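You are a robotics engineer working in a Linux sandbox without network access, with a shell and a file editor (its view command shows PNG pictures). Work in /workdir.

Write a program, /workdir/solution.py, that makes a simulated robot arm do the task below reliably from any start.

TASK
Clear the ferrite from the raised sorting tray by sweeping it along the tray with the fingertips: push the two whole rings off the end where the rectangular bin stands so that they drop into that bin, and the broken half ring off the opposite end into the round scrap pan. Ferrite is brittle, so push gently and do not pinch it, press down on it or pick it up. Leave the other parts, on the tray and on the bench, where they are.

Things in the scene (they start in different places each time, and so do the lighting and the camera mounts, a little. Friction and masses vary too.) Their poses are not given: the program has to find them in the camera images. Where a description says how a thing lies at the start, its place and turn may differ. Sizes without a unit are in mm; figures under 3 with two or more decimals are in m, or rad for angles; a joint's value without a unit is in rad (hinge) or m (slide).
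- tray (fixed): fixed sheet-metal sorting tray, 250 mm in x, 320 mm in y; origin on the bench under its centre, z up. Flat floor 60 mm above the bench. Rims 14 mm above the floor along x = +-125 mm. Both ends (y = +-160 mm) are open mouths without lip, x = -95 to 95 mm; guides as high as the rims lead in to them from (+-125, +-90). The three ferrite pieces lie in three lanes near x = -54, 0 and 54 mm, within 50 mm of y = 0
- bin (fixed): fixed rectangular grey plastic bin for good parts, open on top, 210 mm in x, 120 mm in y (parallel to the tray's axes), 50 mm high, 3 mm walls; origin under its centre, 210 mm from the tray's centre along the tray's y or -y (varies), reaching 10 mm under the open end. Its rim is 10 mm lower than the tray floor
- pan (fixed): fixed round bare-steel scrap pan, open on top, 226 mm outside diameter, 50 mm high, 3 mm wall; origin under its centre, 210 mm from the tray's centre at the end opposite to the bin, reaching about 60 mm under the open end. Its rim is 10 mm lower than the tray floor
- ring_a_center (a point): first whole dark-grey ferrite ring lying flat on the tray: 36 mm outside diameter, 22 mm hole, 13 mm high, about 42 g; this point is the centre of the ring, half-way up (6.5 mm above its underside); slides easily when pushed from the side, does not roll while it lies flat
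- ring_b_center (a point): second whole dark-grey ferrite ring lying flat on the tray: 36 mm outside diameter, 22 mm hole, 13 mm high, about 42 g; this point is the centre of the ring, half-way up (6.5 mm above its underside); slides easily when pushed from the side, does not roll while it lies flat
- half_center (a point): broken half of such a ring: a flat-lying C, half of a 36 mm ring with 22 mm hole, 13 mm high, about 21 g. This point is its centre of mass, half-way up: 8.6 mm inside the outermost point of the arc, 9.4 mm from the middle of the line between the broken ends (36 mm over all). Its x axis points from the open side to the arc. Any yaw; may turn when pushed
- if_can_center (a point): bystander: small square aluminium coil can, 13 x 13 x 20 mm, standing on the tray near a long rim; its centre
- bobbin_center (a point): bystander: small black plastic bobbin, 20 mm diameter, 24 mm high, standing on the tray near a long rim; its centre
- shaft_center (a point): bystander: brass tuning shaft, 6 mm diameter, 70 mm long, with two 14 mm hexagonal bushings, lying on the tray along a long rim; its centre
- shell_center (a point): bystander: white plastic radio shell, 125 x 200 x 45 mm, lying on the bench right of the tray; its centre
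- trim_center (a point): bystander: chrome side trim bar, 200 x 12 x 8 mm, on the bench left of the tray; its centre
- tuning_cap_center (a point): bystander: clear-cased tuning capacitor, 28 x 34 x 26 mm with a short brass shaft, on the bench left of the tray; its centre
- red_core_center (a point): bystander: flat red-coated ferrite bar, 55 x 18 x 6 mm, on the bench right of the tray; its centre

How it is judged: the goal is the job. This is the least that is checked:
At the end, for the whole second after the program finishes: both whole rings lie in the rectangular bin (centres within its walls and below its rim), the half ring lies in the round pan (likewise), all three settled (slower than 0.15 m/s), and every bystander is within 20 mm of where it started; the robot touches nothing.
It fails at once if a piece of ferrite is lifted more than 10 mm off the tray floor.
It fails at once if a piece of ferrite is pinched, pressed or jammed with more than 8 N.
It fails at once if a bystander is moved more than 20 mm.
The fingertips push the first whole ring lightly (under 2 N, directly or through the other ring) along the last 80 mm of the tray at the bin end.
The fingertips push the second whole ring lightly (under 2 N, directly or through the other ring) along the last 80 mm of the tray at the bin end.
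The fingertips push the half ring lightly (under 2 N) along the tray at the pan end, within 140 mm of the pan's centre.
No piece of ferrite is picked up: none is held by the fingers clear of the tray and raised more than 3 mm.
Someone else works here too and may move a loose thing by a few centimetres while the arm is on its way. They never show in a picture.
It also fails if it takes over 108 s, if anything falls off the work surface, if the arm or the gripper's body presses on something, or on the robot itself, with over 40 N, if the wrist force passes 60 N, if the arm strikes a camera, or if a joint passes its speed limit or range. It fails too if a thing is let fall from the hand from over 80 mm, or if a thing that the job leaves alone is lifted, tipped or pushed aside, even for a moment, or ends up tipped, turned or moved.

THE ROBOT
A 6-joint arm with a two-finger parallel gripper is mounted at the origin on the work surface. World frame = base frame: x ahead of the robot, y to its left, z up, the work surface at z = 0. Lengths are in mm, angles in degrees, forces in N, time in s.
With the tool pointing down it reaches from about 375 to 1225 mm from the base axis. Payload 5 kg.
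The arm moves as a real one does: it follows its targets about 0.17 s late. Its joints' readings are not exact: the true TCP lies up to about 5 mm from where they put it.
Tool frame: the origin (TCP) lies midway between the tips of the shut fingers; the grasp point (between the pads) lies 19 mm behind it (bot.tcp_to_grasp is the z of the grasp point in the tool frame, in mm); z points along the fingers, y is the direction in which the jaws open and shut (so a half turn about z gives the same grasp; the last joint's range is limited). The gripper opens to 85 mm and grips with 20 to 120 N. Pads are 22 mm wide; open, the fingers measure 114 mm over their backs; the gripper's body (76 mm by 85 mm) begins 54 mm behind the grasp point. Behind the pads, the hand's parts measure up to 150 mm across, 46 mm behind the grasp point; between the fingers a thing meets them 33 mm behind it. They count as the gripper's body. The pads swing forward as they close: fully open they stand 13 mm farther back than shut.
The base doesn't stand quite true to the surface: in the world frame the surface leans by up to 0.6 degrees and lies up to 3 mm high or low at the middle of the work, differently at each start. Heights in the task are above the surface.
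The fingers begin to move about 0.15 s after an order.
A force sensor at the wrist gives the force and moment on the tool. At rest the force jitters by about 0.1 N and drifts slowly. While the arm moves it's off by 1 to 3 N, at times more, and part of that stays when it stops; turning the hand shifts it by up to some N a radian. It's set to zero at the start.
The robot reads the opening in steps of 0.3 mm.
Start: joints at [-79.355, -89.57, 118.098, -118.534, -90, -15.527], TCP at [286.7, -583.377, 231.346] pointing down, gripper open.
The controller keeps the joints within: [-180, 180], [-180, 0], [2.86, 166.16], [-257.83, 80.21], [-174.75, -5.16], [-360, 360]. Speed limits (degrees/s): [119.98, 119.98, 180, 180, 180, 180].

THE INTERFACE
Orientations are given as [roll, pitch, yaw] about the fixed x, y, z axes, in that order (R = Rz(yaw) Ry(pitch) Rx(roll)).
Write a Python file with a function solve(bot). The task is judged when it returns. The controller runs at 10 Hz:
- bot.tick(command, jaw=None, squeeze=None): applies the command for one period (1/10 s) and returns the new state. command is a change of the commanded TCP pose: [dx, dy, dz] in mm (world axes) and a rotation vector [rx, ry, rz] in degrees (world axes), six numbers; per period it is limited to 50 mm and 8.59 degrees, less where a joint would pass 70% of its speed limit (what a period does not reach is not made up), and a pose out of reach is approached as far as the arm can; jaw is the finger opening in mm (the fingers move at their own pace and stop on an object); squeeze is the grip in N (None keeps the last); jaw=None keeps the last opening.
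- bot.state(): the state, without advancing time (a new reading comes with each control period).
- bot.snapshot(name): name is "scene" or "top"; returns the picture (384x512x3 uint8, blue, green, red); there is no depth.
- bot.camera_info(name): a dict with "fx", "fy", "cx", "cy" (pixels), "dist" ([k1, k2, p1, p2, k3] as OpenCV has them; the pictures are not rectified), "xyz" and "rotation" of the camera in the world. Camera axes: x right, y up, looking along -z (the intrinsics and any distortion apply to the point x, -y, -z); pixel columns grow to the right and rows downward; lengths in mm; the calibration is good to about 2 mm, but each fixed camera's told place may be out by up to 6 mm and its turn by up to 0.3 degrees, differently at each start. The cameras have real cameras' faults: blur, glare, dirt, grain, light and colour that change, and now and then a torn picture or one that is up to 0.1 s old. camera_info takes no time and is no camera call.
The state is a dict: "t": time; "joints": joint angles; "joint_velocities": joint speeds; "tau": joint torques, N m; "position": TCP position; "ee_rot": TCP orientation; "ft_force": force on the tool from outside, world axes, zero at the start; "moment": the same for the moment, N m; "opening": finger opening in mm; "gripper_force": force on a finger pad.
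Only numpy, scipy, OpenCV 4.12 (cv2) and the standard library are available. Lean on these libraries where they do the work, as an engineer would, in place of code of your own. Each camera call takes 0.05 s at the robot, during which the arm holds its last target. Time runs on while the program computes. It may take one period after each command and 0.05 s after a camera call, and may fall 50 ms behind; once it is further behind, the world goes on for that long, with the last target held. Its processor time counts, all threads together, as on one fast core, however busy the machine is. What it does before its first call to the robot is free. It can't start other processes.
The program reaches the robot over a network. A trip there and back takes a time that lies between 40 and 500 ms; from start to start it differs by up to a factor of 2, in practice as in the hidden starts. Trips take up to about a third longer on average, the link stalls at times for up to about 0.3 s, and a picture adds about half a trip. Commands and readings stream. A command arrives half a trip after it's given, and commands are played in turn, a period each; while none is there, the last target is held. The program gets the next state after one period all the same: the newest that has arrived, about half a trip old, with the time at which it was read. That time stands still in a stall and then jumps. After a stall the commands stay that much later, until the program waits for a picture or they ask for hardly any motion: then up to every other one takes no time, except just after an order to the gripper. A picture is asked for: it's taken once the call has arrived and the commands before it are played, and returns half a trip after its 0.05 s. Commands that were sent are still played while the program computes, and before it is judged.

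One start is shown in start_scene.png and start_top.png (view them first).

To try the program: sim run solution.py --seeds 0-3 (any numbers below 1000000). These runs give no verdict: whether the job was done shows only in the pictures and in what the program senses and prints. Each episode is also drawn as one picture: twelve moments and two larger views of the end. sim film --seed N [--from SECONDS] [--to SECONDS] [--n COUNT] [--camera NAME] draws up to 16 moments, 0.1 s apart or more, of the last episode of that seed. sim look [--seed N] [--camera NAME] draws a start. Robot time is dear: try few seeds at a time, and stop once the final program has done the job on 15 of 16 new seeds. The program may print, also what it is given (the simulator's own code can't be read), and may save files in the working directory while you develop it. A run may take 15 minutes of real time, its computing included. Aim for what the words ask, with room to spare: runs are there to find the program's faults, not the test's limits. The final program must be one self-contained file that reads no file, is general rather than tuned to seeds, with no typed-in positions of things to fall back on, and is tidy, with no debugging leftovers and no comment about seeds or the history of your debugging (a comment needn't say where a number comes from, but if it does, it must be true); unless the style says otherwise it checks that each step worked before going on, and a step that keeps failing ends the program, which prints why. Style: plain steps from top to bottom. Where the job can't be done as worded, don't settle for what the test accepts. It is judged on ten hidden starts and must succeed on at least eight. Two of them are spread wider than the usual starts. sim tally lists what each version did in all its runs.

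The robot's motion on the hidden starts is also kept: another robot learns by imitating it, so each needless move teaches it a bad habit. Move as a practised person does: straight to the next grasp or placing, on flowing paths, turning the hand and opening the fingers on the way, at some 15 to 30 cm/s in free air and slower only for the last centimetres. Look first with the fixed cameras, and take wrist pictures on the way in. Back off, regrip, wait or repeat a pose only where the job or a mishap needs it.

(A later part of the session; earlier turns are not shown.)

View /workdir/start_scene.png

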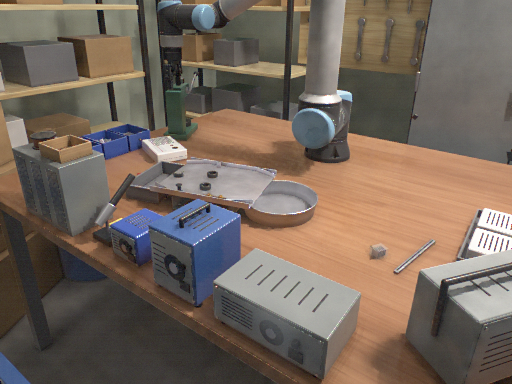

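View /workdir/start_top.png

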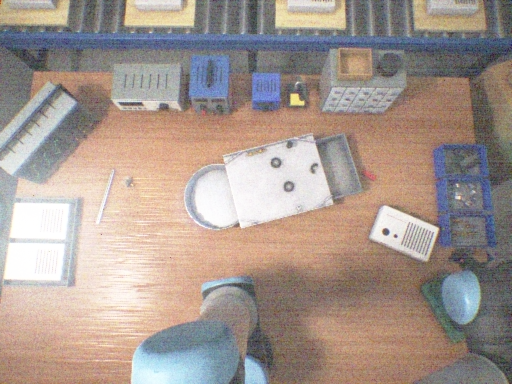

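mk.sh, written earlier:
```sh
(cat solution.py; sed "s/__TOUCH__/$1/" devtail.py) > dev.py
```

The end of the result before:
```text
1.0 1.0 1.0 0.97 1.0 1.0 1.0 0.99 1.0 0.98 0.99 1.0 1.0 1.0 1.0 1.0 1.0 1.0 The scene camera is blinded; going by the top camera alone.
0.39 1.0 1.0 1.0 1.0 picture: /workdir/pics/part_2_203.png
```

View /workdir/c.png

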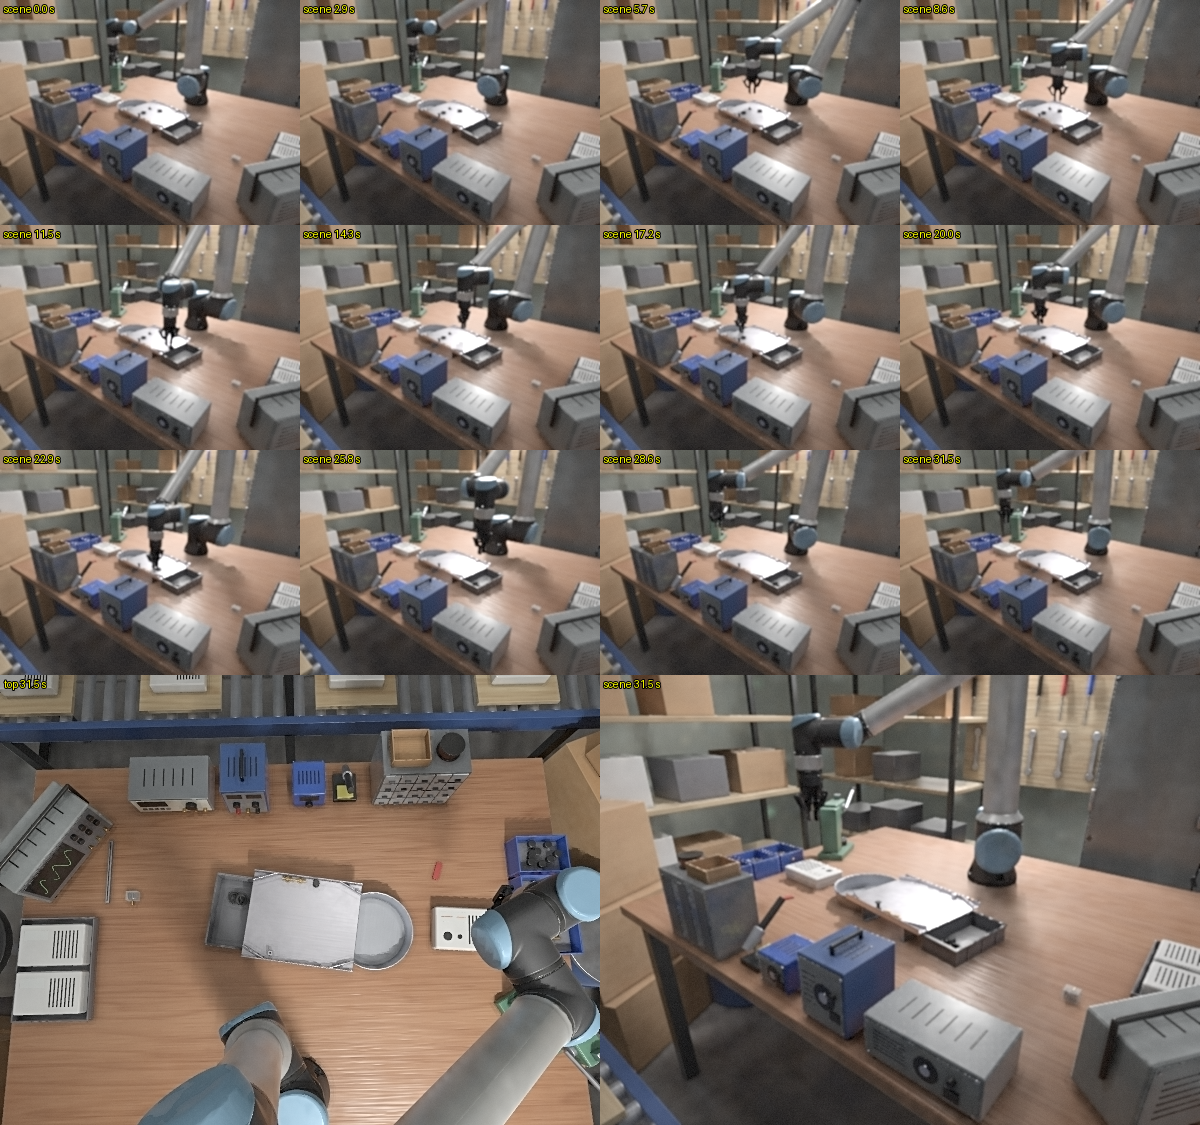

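```bash
cd /workdir; python3 - <<'E'
import pickle,numpy as np
d=pickle.load(open('data/r337630.pkl','rb'))
for c,j,s in d['log'][:130:4]:print(round(s['t'],1),j,round(s['opening']),s['position'].round(),round(float(np.linalg.norm(c[:3]))*10))
E
awk 'length>100' solution.py
```

```text
3.1 22.0 85 [ 287. -583.  231.] 3
3.5 22.0 85 [ 287. -583.  231.] 227
3.9 22.0 29 [ 292. -558.  226.] 250
4.3 22.0 22 [ 310. -469.  206.] 250
4.7 22.0 22 [ 329. -373.  185.] 250
5.1 22.0 22 [ 347. -281.  164.] 249
5.5 22.0 22 [ 367. -182.  142.] 48
5.9 None 22 [ 381. -106.  125.] 0
7.7 22.0 22 [384. -92. 122.] 3
8.1 22.0 22 [384. -92. 122.] 174
8.5 22.0 22 [401. -74. 114.] 64
8.9 22.0 22 [423. -51.  80.] 50
9.3 22.0 22 [430. -42.  67.] 60
9.7 22.0 22 [444. -26.  66.] 84
10.1 22.0 22 [462.  -4.  66.] 85
10.5 22.0 22 [480.  22.  66.] 85
10.9 22.0 22 [499.  51.  66.] 85
11.3 22.0 22 [515.  81.  66.] 83
11.7 22.0 22 [530. 112.  66.] 120
12.1 16.2 22 [539. 132.  84.] 249
12.5 16.2 16 [505.  85. 110.] 44
14.2 16.2 16 [452.  10. 122.] 23
14.6 16.2 16 [452.   9. 122.] 147
15.0 16.2 16 [455. -26. 109.] 43
15.4 16.2 16 [457. -50.  73.] 50
15.8 16.2 16 [459. -66.  66.] 56
16.2 16.2 16 [461. -85.  66.] 83
16.6 16.2 16 [ 464. -111.   66.] 85
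17.1 22.0 16 [ 467. -143.   66.] 79
17.4 22.0 16 [ 468. -165.   66.] 150
17.8 22.0 22 [ 471. -192.   79.] 4
19.7 22.0 22 [ 472. -155.  117.] 81
20.1 22.0 22 [ 476. -154.  117.] 117
```

```bash
cd /workdir; sim run solution.py --seeds 300-307 > f1.txt; sim run solution.py --seeds 308-315 > f2.txt; cat f1.txt f2.txt | grep -v -e drawn -e printed: | sed 's/peaks.*{/{/'
for s in $(seq 300 315); do cp $(sim look --seed $s --camera top | awk '{print $NF}' | tail -1) data/look$s.png; done
cat > mont.py <<'E'
import cv2,numpy as np,re
F=re.findall(r'seed (\d+) drawn, picture: (\S+)',open('f1.txt').read()+open('f2.txt').read());R=[]
for s,f in F:
    im=cv2.imread(f);l=cv2.resize(cv2.imread(f'data/look{s}.png'),(600,450));t=im[675:,:600];sc=im[675:,600:]
    c=lambda a:cv2.resize(a[115:315,100:470],None,fx=1.8,fy=1.8,interpolation=cv2.INTER_CUBIC)
    r=np.hstack([c(l),c(t),cv2.resize(sc[150:330,120:453],(666,360),interpolation=cv2.INTER_CUBIC)]);cv2.putText(r,s,(4,24),0,.9,(0,255,255),2);R.append(r)
for i in range(4):cv2.imwrite(f'm{i}.png',np.vstack(R[4*i:4*i+4]))
E
python3 mont.py
```

View /workdir/m0.png

View /workdir/m1.png

View /workdir/m2.png

View /workdir/m3.png

```text
seed 300: ran (25.01 s, 1.43 s of it while the program computed)
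  {'wrist_N': 1.17, 'joint_speed': 0.33}
    The tray is clear.
seed 301: ran (27.64 s, 1.16 s of it while the program computed)
  {'wrist_N': 1.14, 'joint_speed': 0.28}
    The tray is clear.
seed 302: ran (25.8 s, 1.19 s of it while the program computed)
  {'wrist_N': 1.3, 'joint_speed': 0.21}
    The tray is clear.
seed 303: ran (28.33 s, 1.14 s of it while the program computed)
  {'wrist_N': 1.26, 'joint_speed': 0.36}
    The tray is clear.
seed 304: ran (21.92 s, 1.28 s of it while the program computed)
  {'wrist_N': 1.3, 'joint_speed': 0.25}
    The tray is clear.
seed 305: ran (25.15 s, 1.26 s of it while the program computed)
  {'wrist_N': 1.29, 'joint_speed': 0.27}
    The tray is clear.
seed 306: ran (28.6 s, 1.16 s of it while the program computed)
  {'wrist_N': 1.29, 'joint_speed': 0.24}
    The tray is clear.
seed 307: ran (28.55 s, 1.48 s of it while the program computed)
  {'wrist_N': 1.23, 'joint_speed': 0.28}
    The tray is clear.
8 run
seed 308: ran (27.18 s, 1.22 s of it while the program computed)
  {'wrist_N': 1.76, 'joint_speed': 0.27}
    The tray is clear.
seed 309: ran (25.09 s, 1.18 s of it while the program computed)
  {'wrist_N': 1.32, 'joint_speed': 0.24}
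    The tray is clear.
seed 310: ran (26.12 s, 1.19 s of it while the program computed)
  {'wrist_N': 1.25, 'joint_speed': 0.3}
    The tray is clear.
seed 311: ran (23.25 s, 1.28 s of it while the program computed)
  {'wrist_N': 1.26, 'joint_speed': 0.27}
    The tray is clear.
seed 312: ran (28.62 s, 1.43 s of it while the program computed)
  {'wrist_N': 1.34, 'joint_speed': 0.25}
    The tray is clear.
seed 313: ran (24.59 s, 1.19 s of it while the program computed)
  {'wrist_N': 1.28, 'joint_speed': 0.28}
    The tray is clear.
seed 314: ran (26.27 s, 1.12 s of it while the program computed)
  {'wrist_N': 1.17, 'joint_speed': 0.3}
    The tray is clear.
seed 315: ran (26.66 s, 1.18 s of it while the program computed)
  {'wrist_N': 1.29, 'joint_speed': 0.39}
    The tray is clear.
8 run
```

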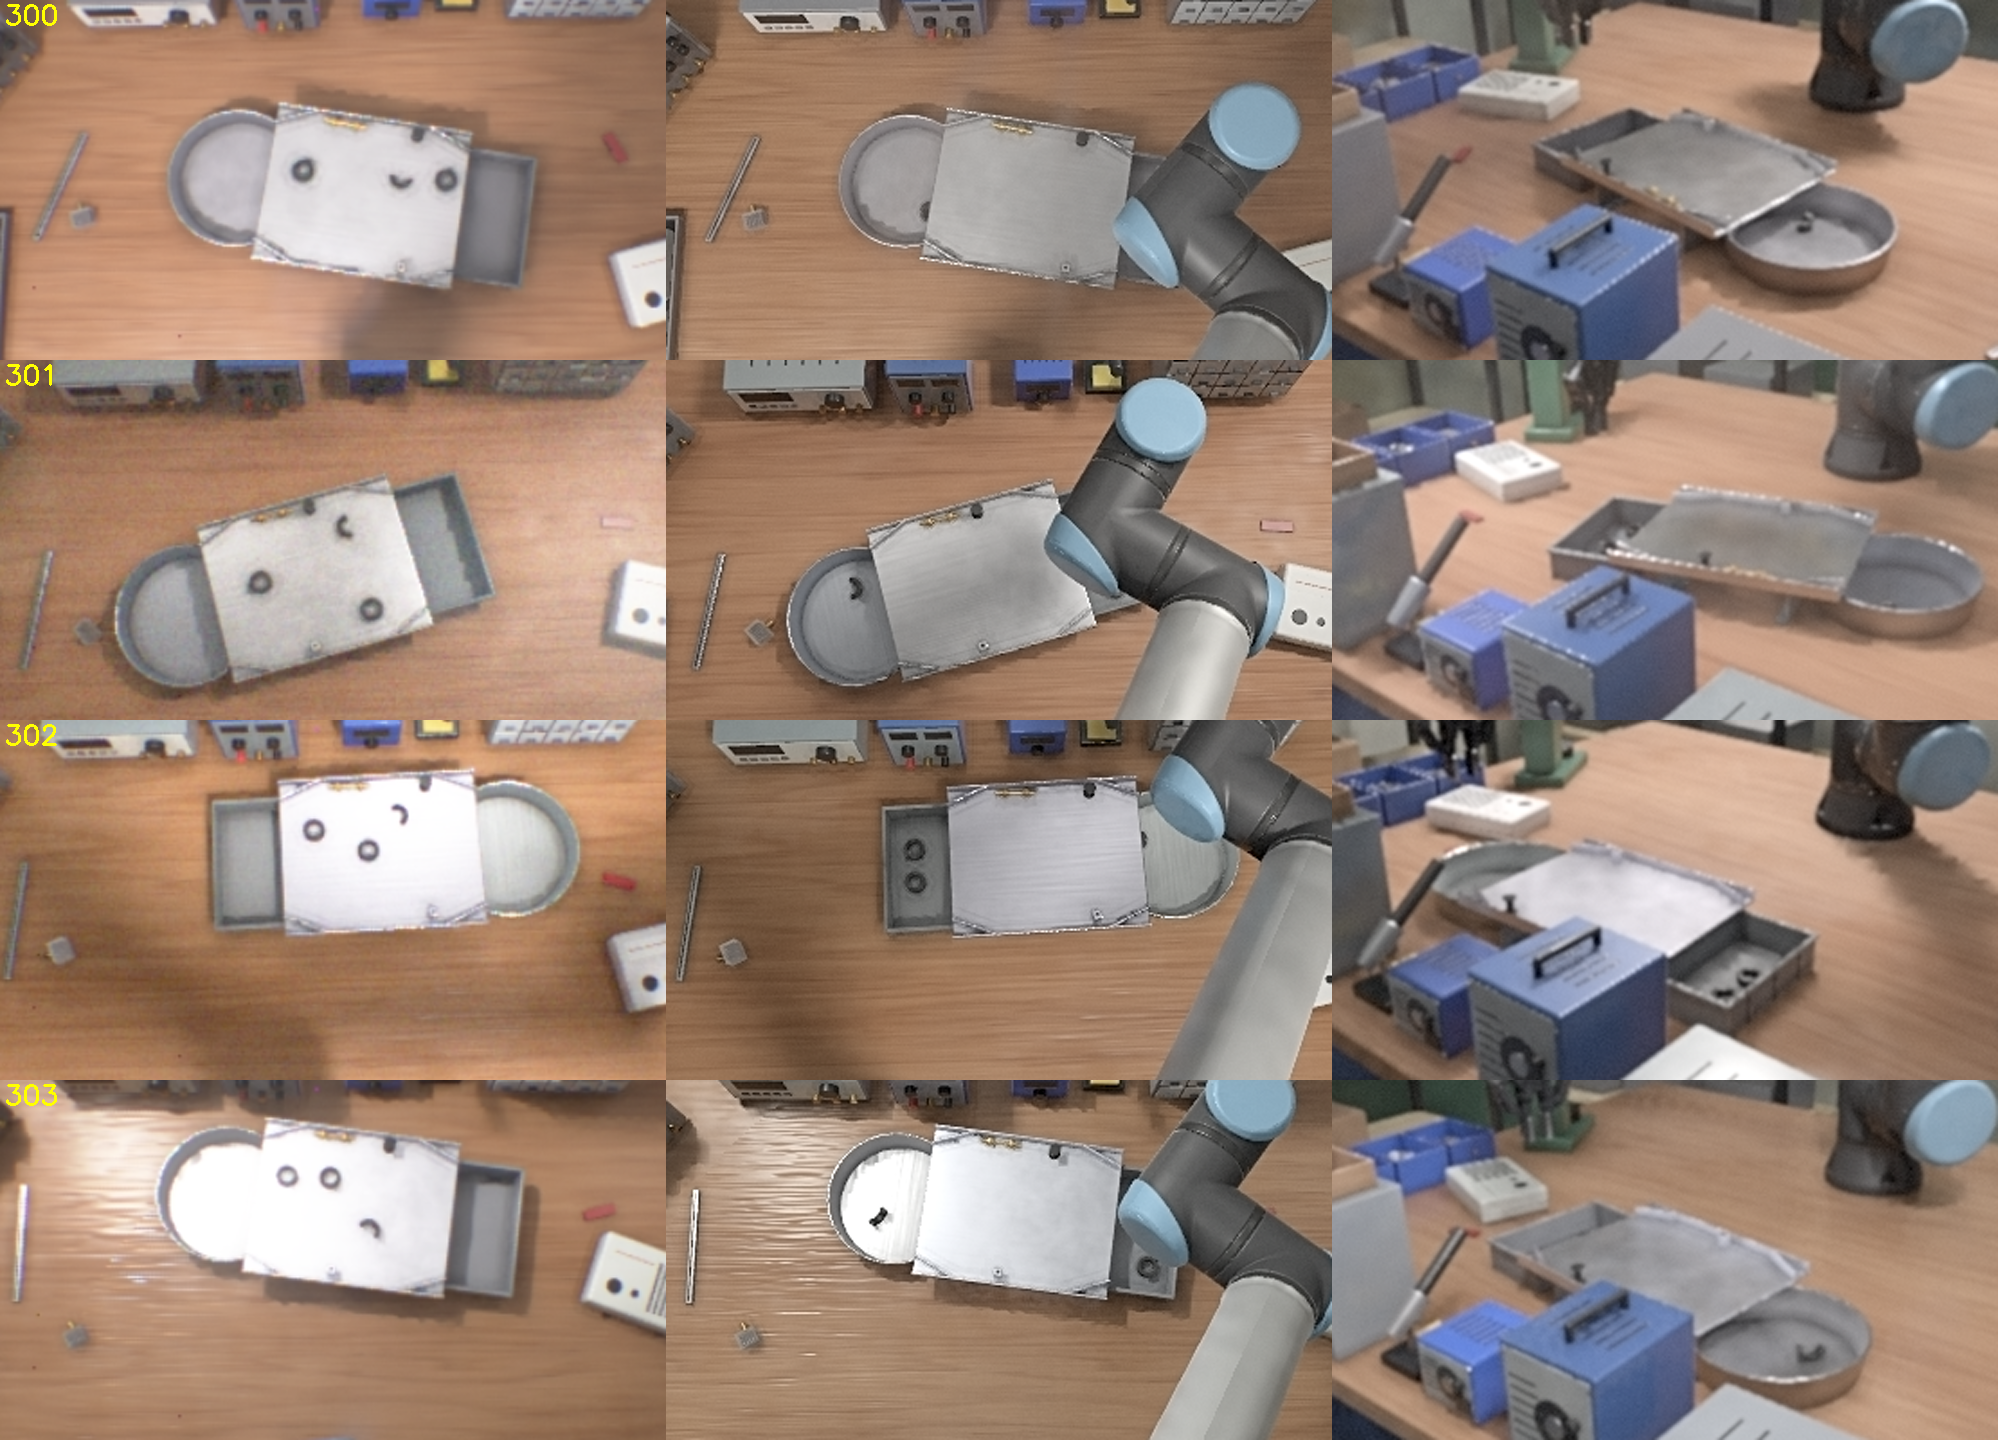

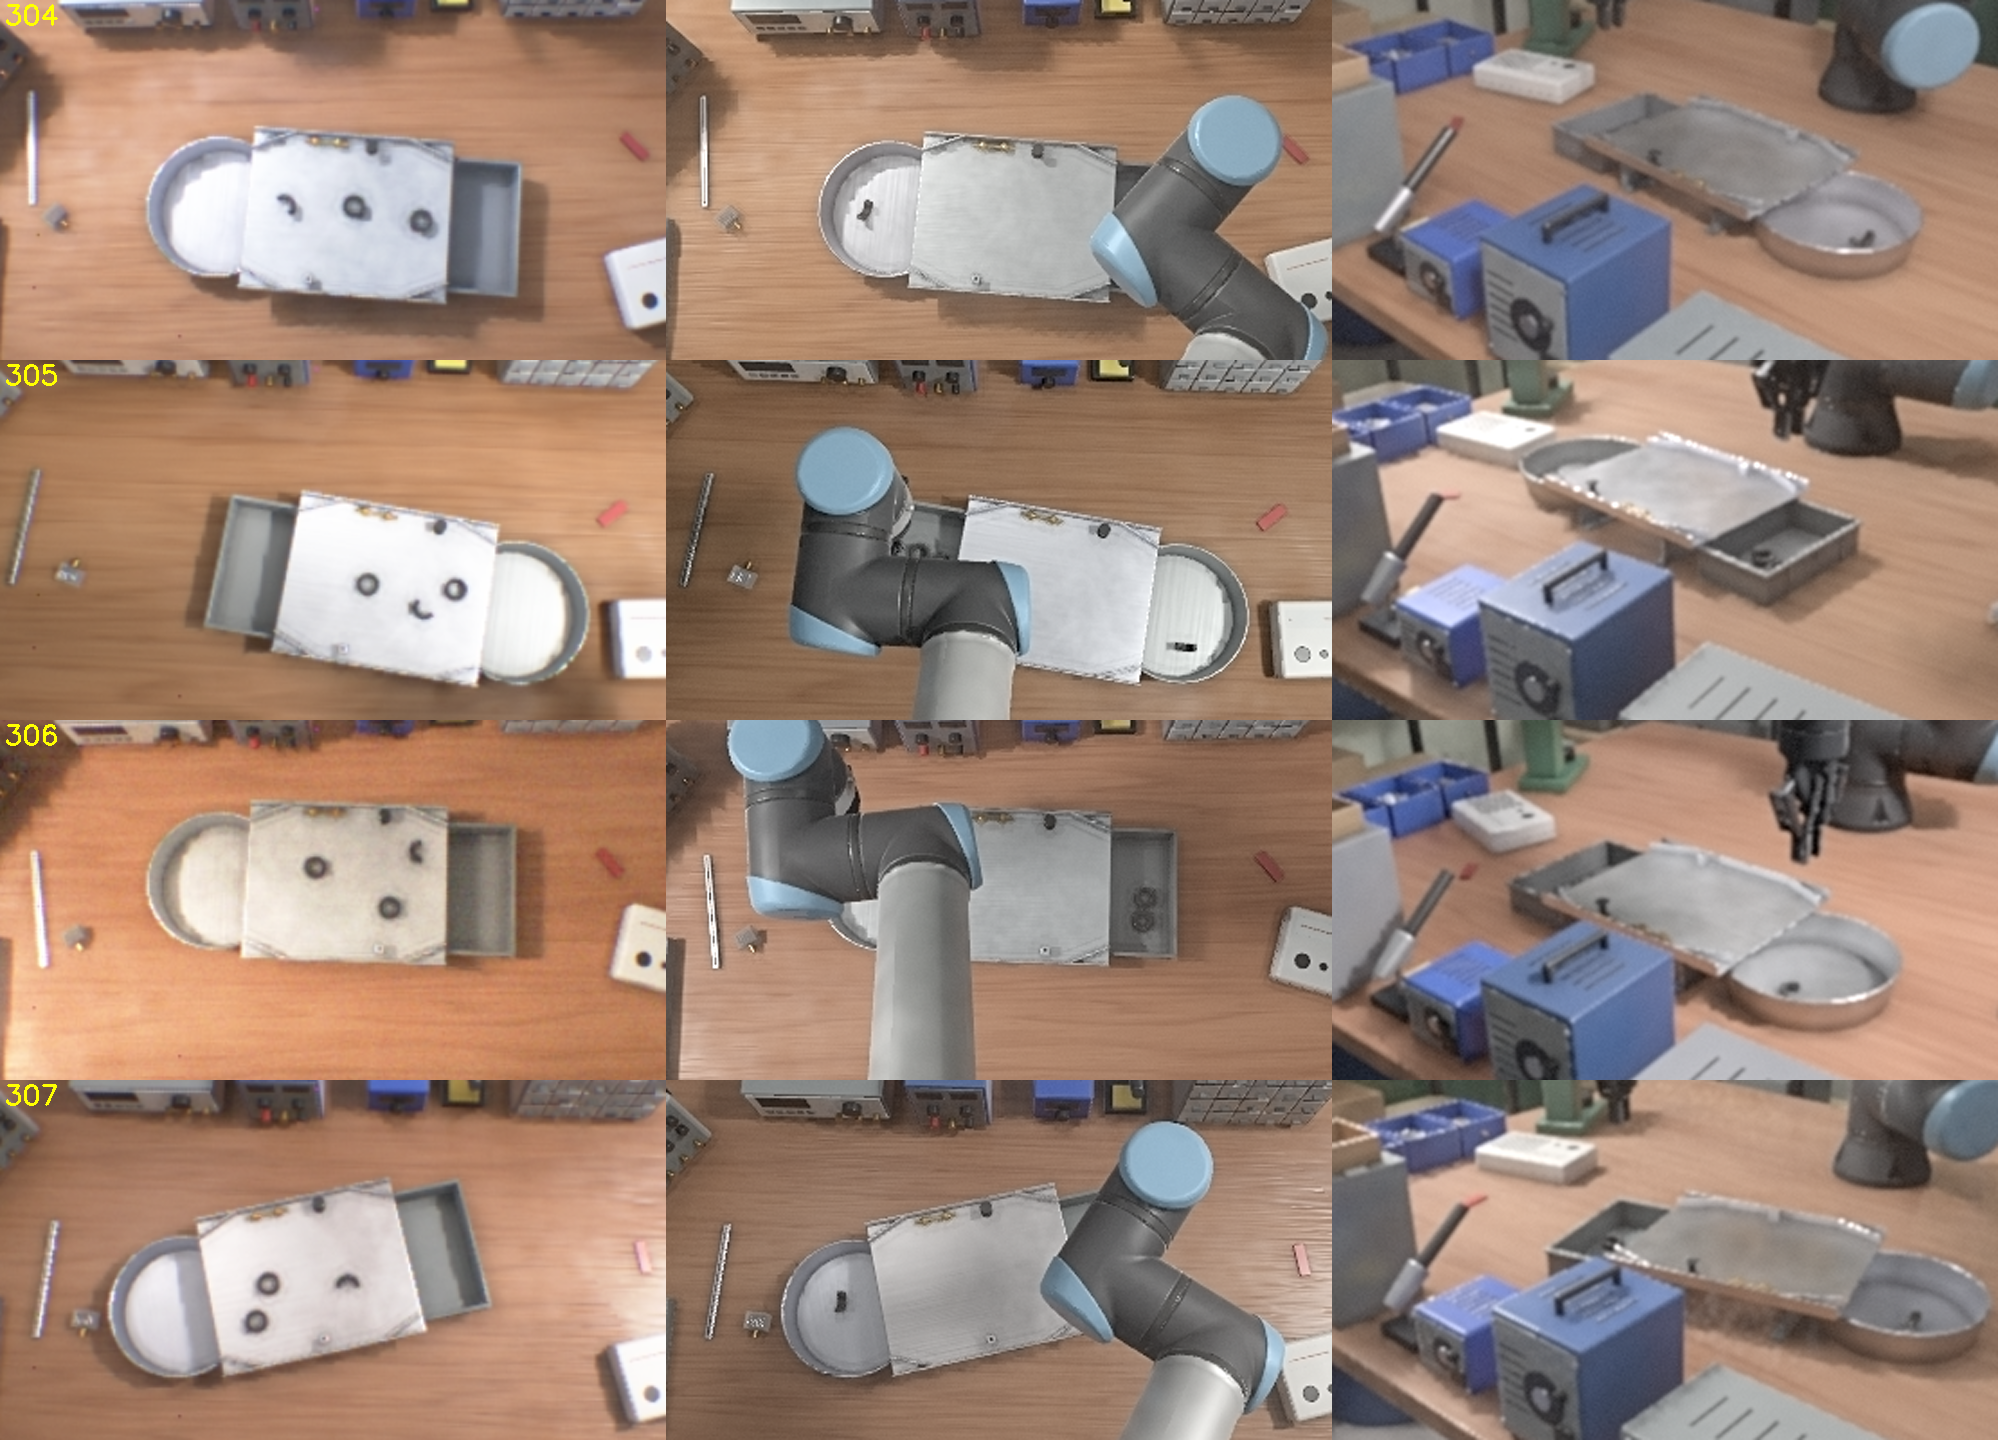

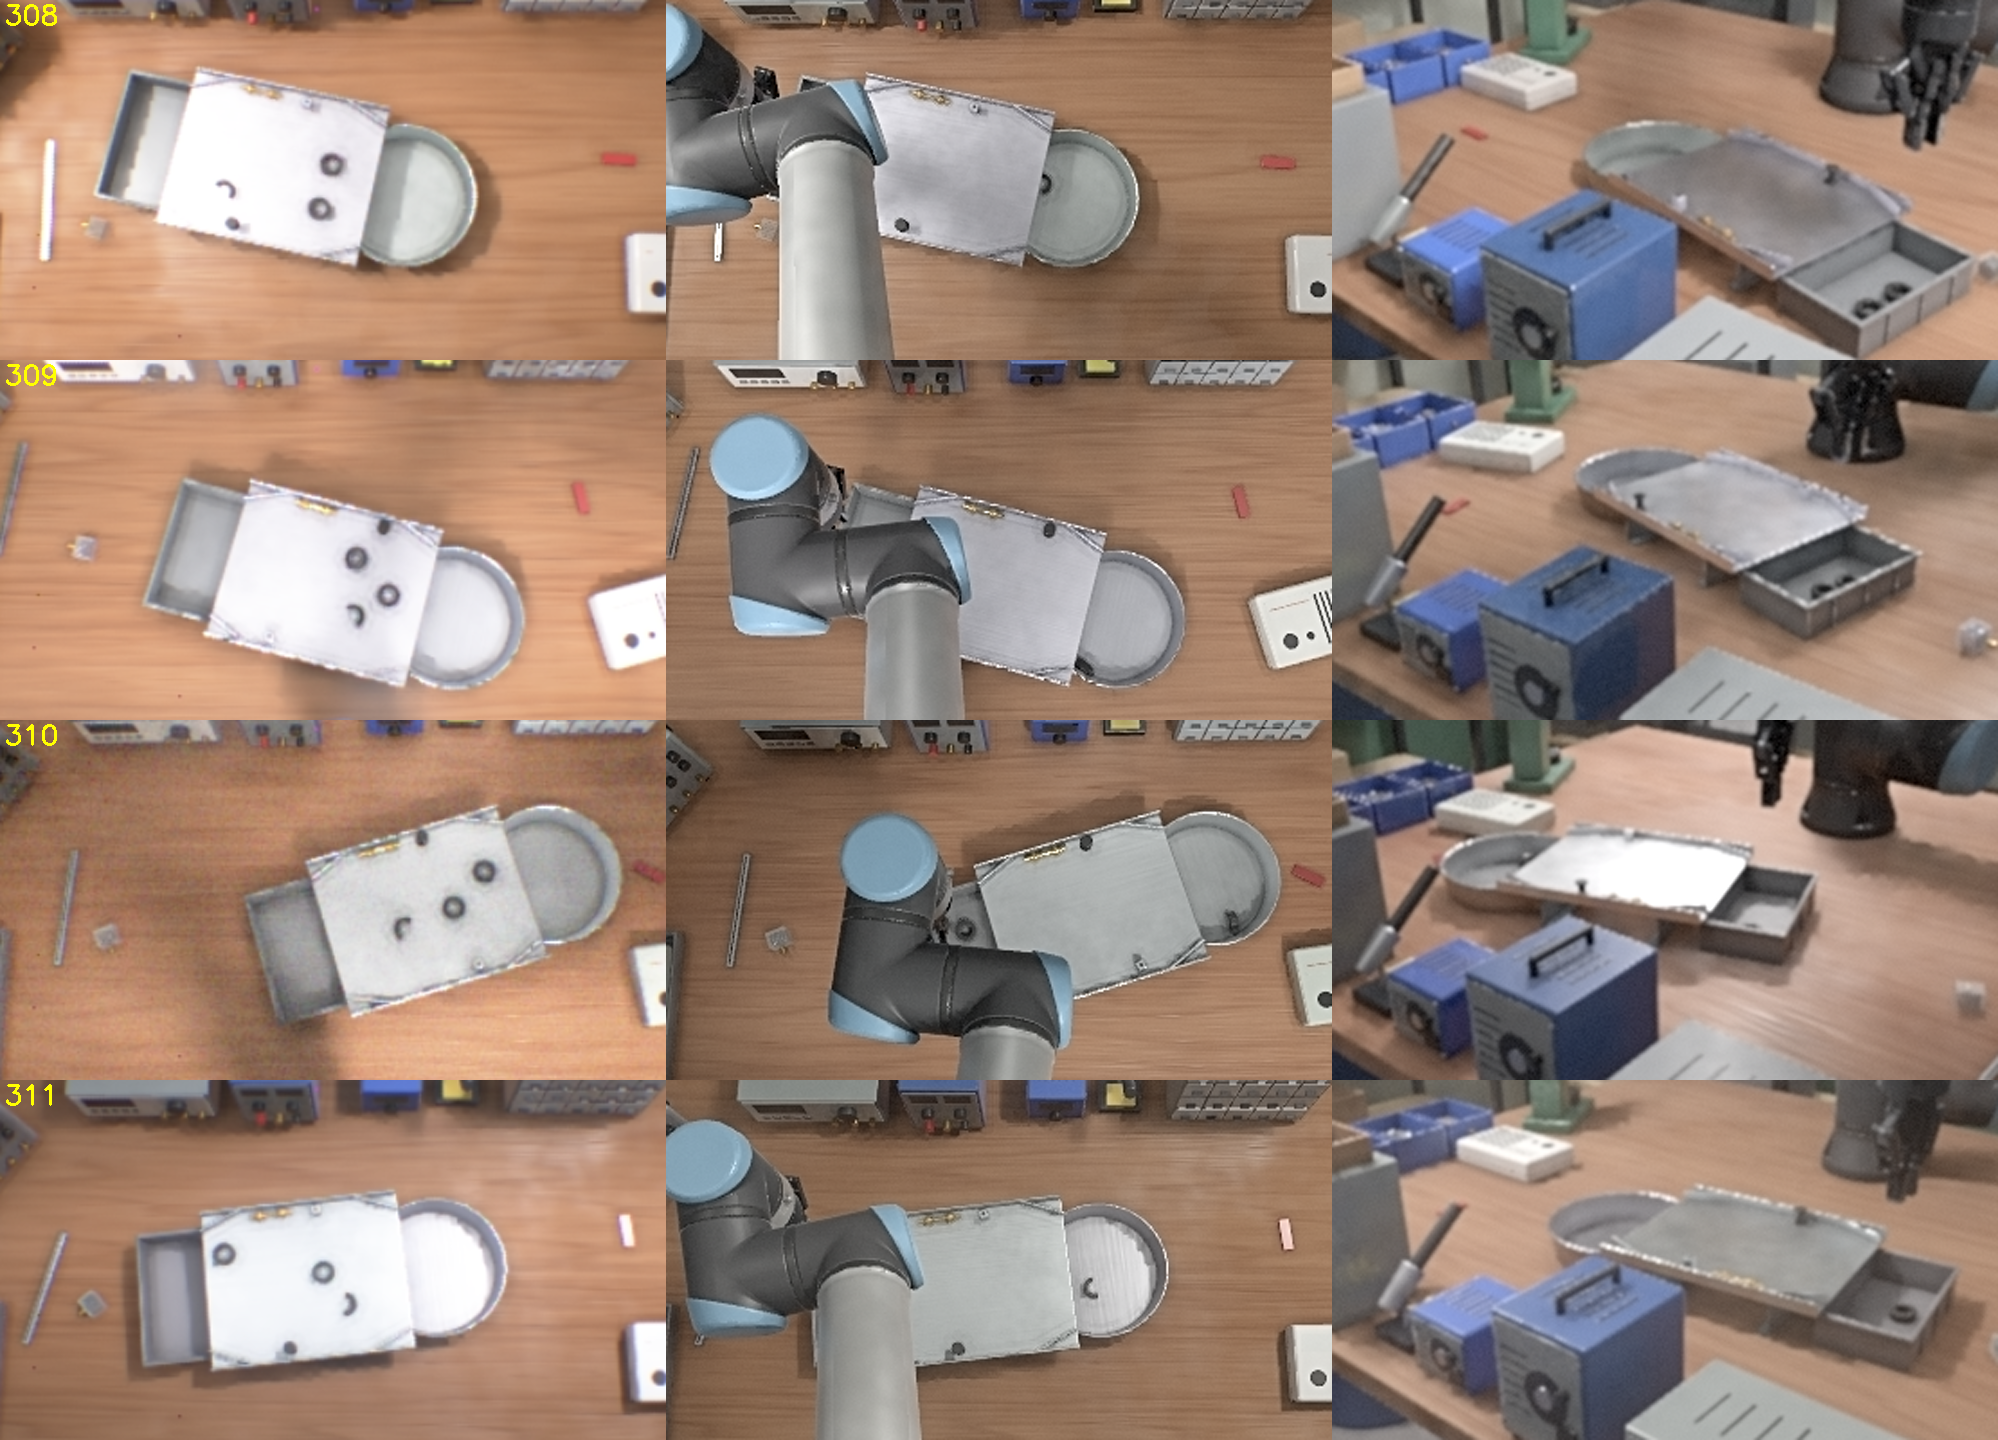

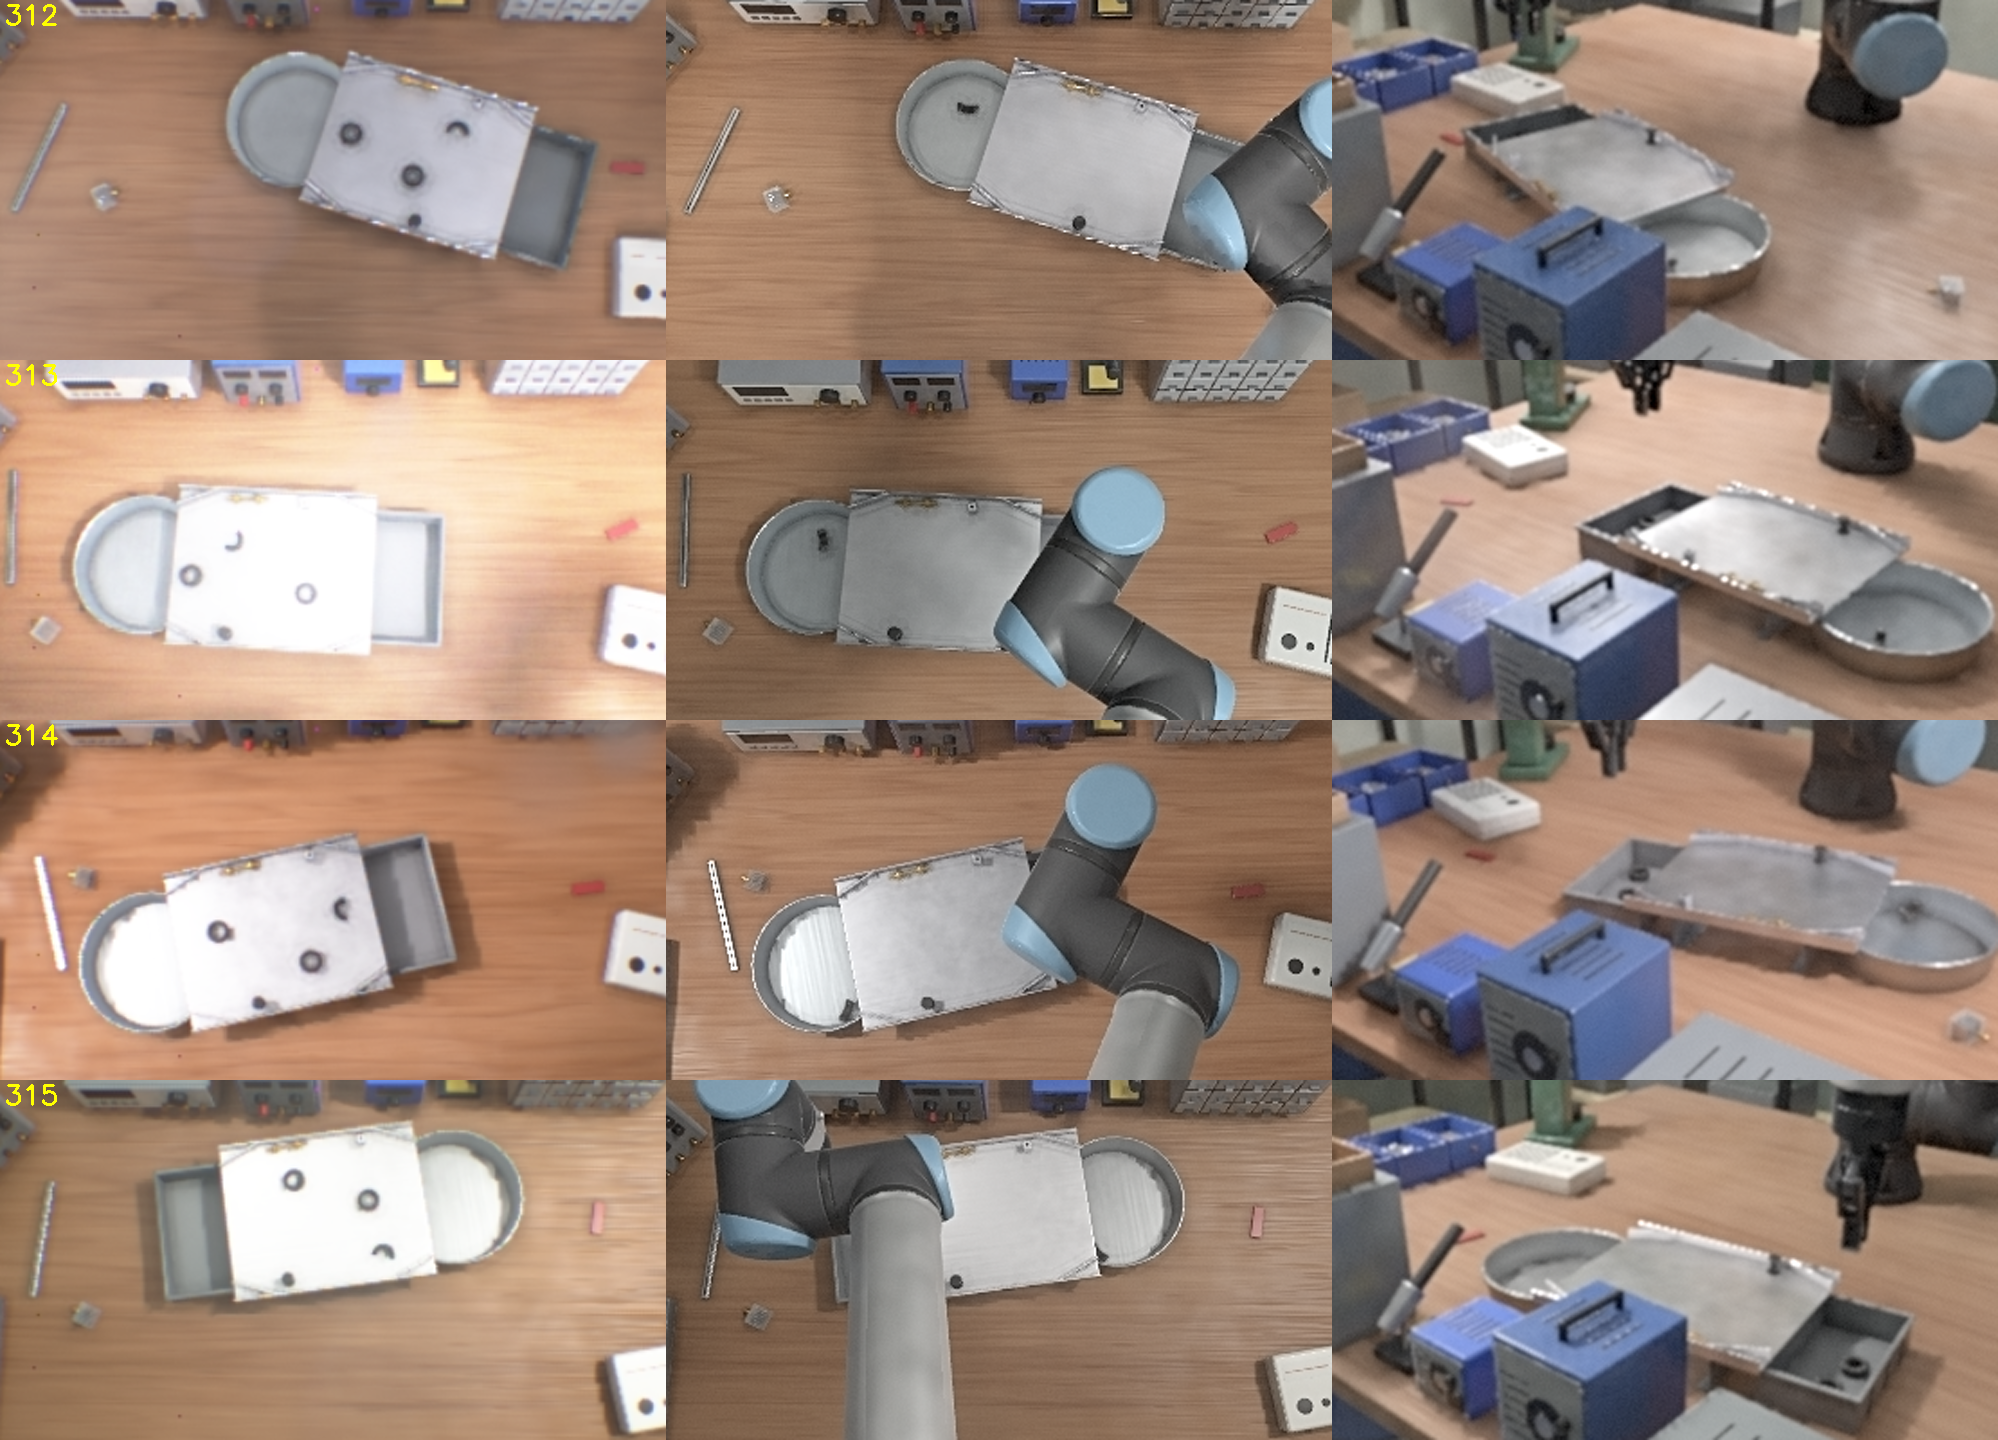

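```bash
cd /workdir; grep -n -i -E "seed|debug|pickle|open\(|print\(" solution.py; wc -l solution.py; sim tally | tail -12; mkdir -p dev && mv t*.py edit*.py v1.py v2.py p2.py push2d.py per.py probe.py grab.py viz.py ana.py cal* dev.py devtail.py ends.py mont.py mk.sh out*.txt f1.txt f2.txt [abc].png m?.png data dev/; ls
```

```text
706:            print("The scene camera is blinded; going by the top camera alone.")
751:    print("A piece is no longer on the tray, though its sweep was not completed.")
773:            print("The tray is clear.")
793:            print("The fingertips bumped down on something; going on 2.5 mm higher.")
802:        print(f"Stopped: {failure}.")
802 solution.py
version 2, probe.py: 3 runs, on seeds 0-2; peak wrist force 56 N, highest fall 36 mm, largest shift of a thing to be left alone 0 mm
version 3, dev.py: 6 runs, on seeds 3-8; peak wrist force 13 N, highest fall 35 mm, largest shift of a thing to be left alone 0 mm
version 4, grab.py: 32 runs, on seeds 100-131; peak wrist force 0 N, highest fall 0 mm, largest shift of a thing to be left alone 0 mm
version 5, dev.py: 6 runs, on seeds 102,107,109,116,127,129; peak wrist force 21 N, highest fall 29 mm, largest shift of a thing to be left alone 19 mm
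version 6, dev.py: 1 runs, on seeds 107; peak wrist force 2 N, highest fall 44 mm, largest shift of a thing to be left alone 0 mm
version 7, dev.py: 5 runs, on seeds 10-14; peak wrist force 1 N, highest fall 28 mm, largest shift of a thing to be left alone 0 mm
version 8, dev.py: 4 runs, on seeds 112,118,122,126; peak wrist force 2 N, highest fall 31 mm, largest shift of a thing to be left alone 0 mm
version 9, solution.py: 16 runs, on seeds 200-215; peak wrist force 2 N, highest fall 33 mm, largest shift of a thing to be left alone 20 mm
version 10, grab.py: 1 runs, on seeds 203; peak wrist force 0 N, highest fall 0 mm, largest shift of a thing to be left alone 0 mm
version 11, dev.py: 1 runs, on seeds 212; peak wrist force 1 N, highest fall 20 mm, largest shift of a thing to be left alone 19 mm
version 12, dev.py: 3 runs, on seeds 107,203,212; peak wrist force 2 N, highest fall 27 mm, largest shift of a thing to be left alone 0 mm
version 13, solution.py as it stands: 16 runs, on seeds 300-315; peak wrist force 2 N, highest fall 32 mm, largest shift of a thing to be left alone 0 mm
dev
pics
solution.py
start_scene.png
start_top.png
```

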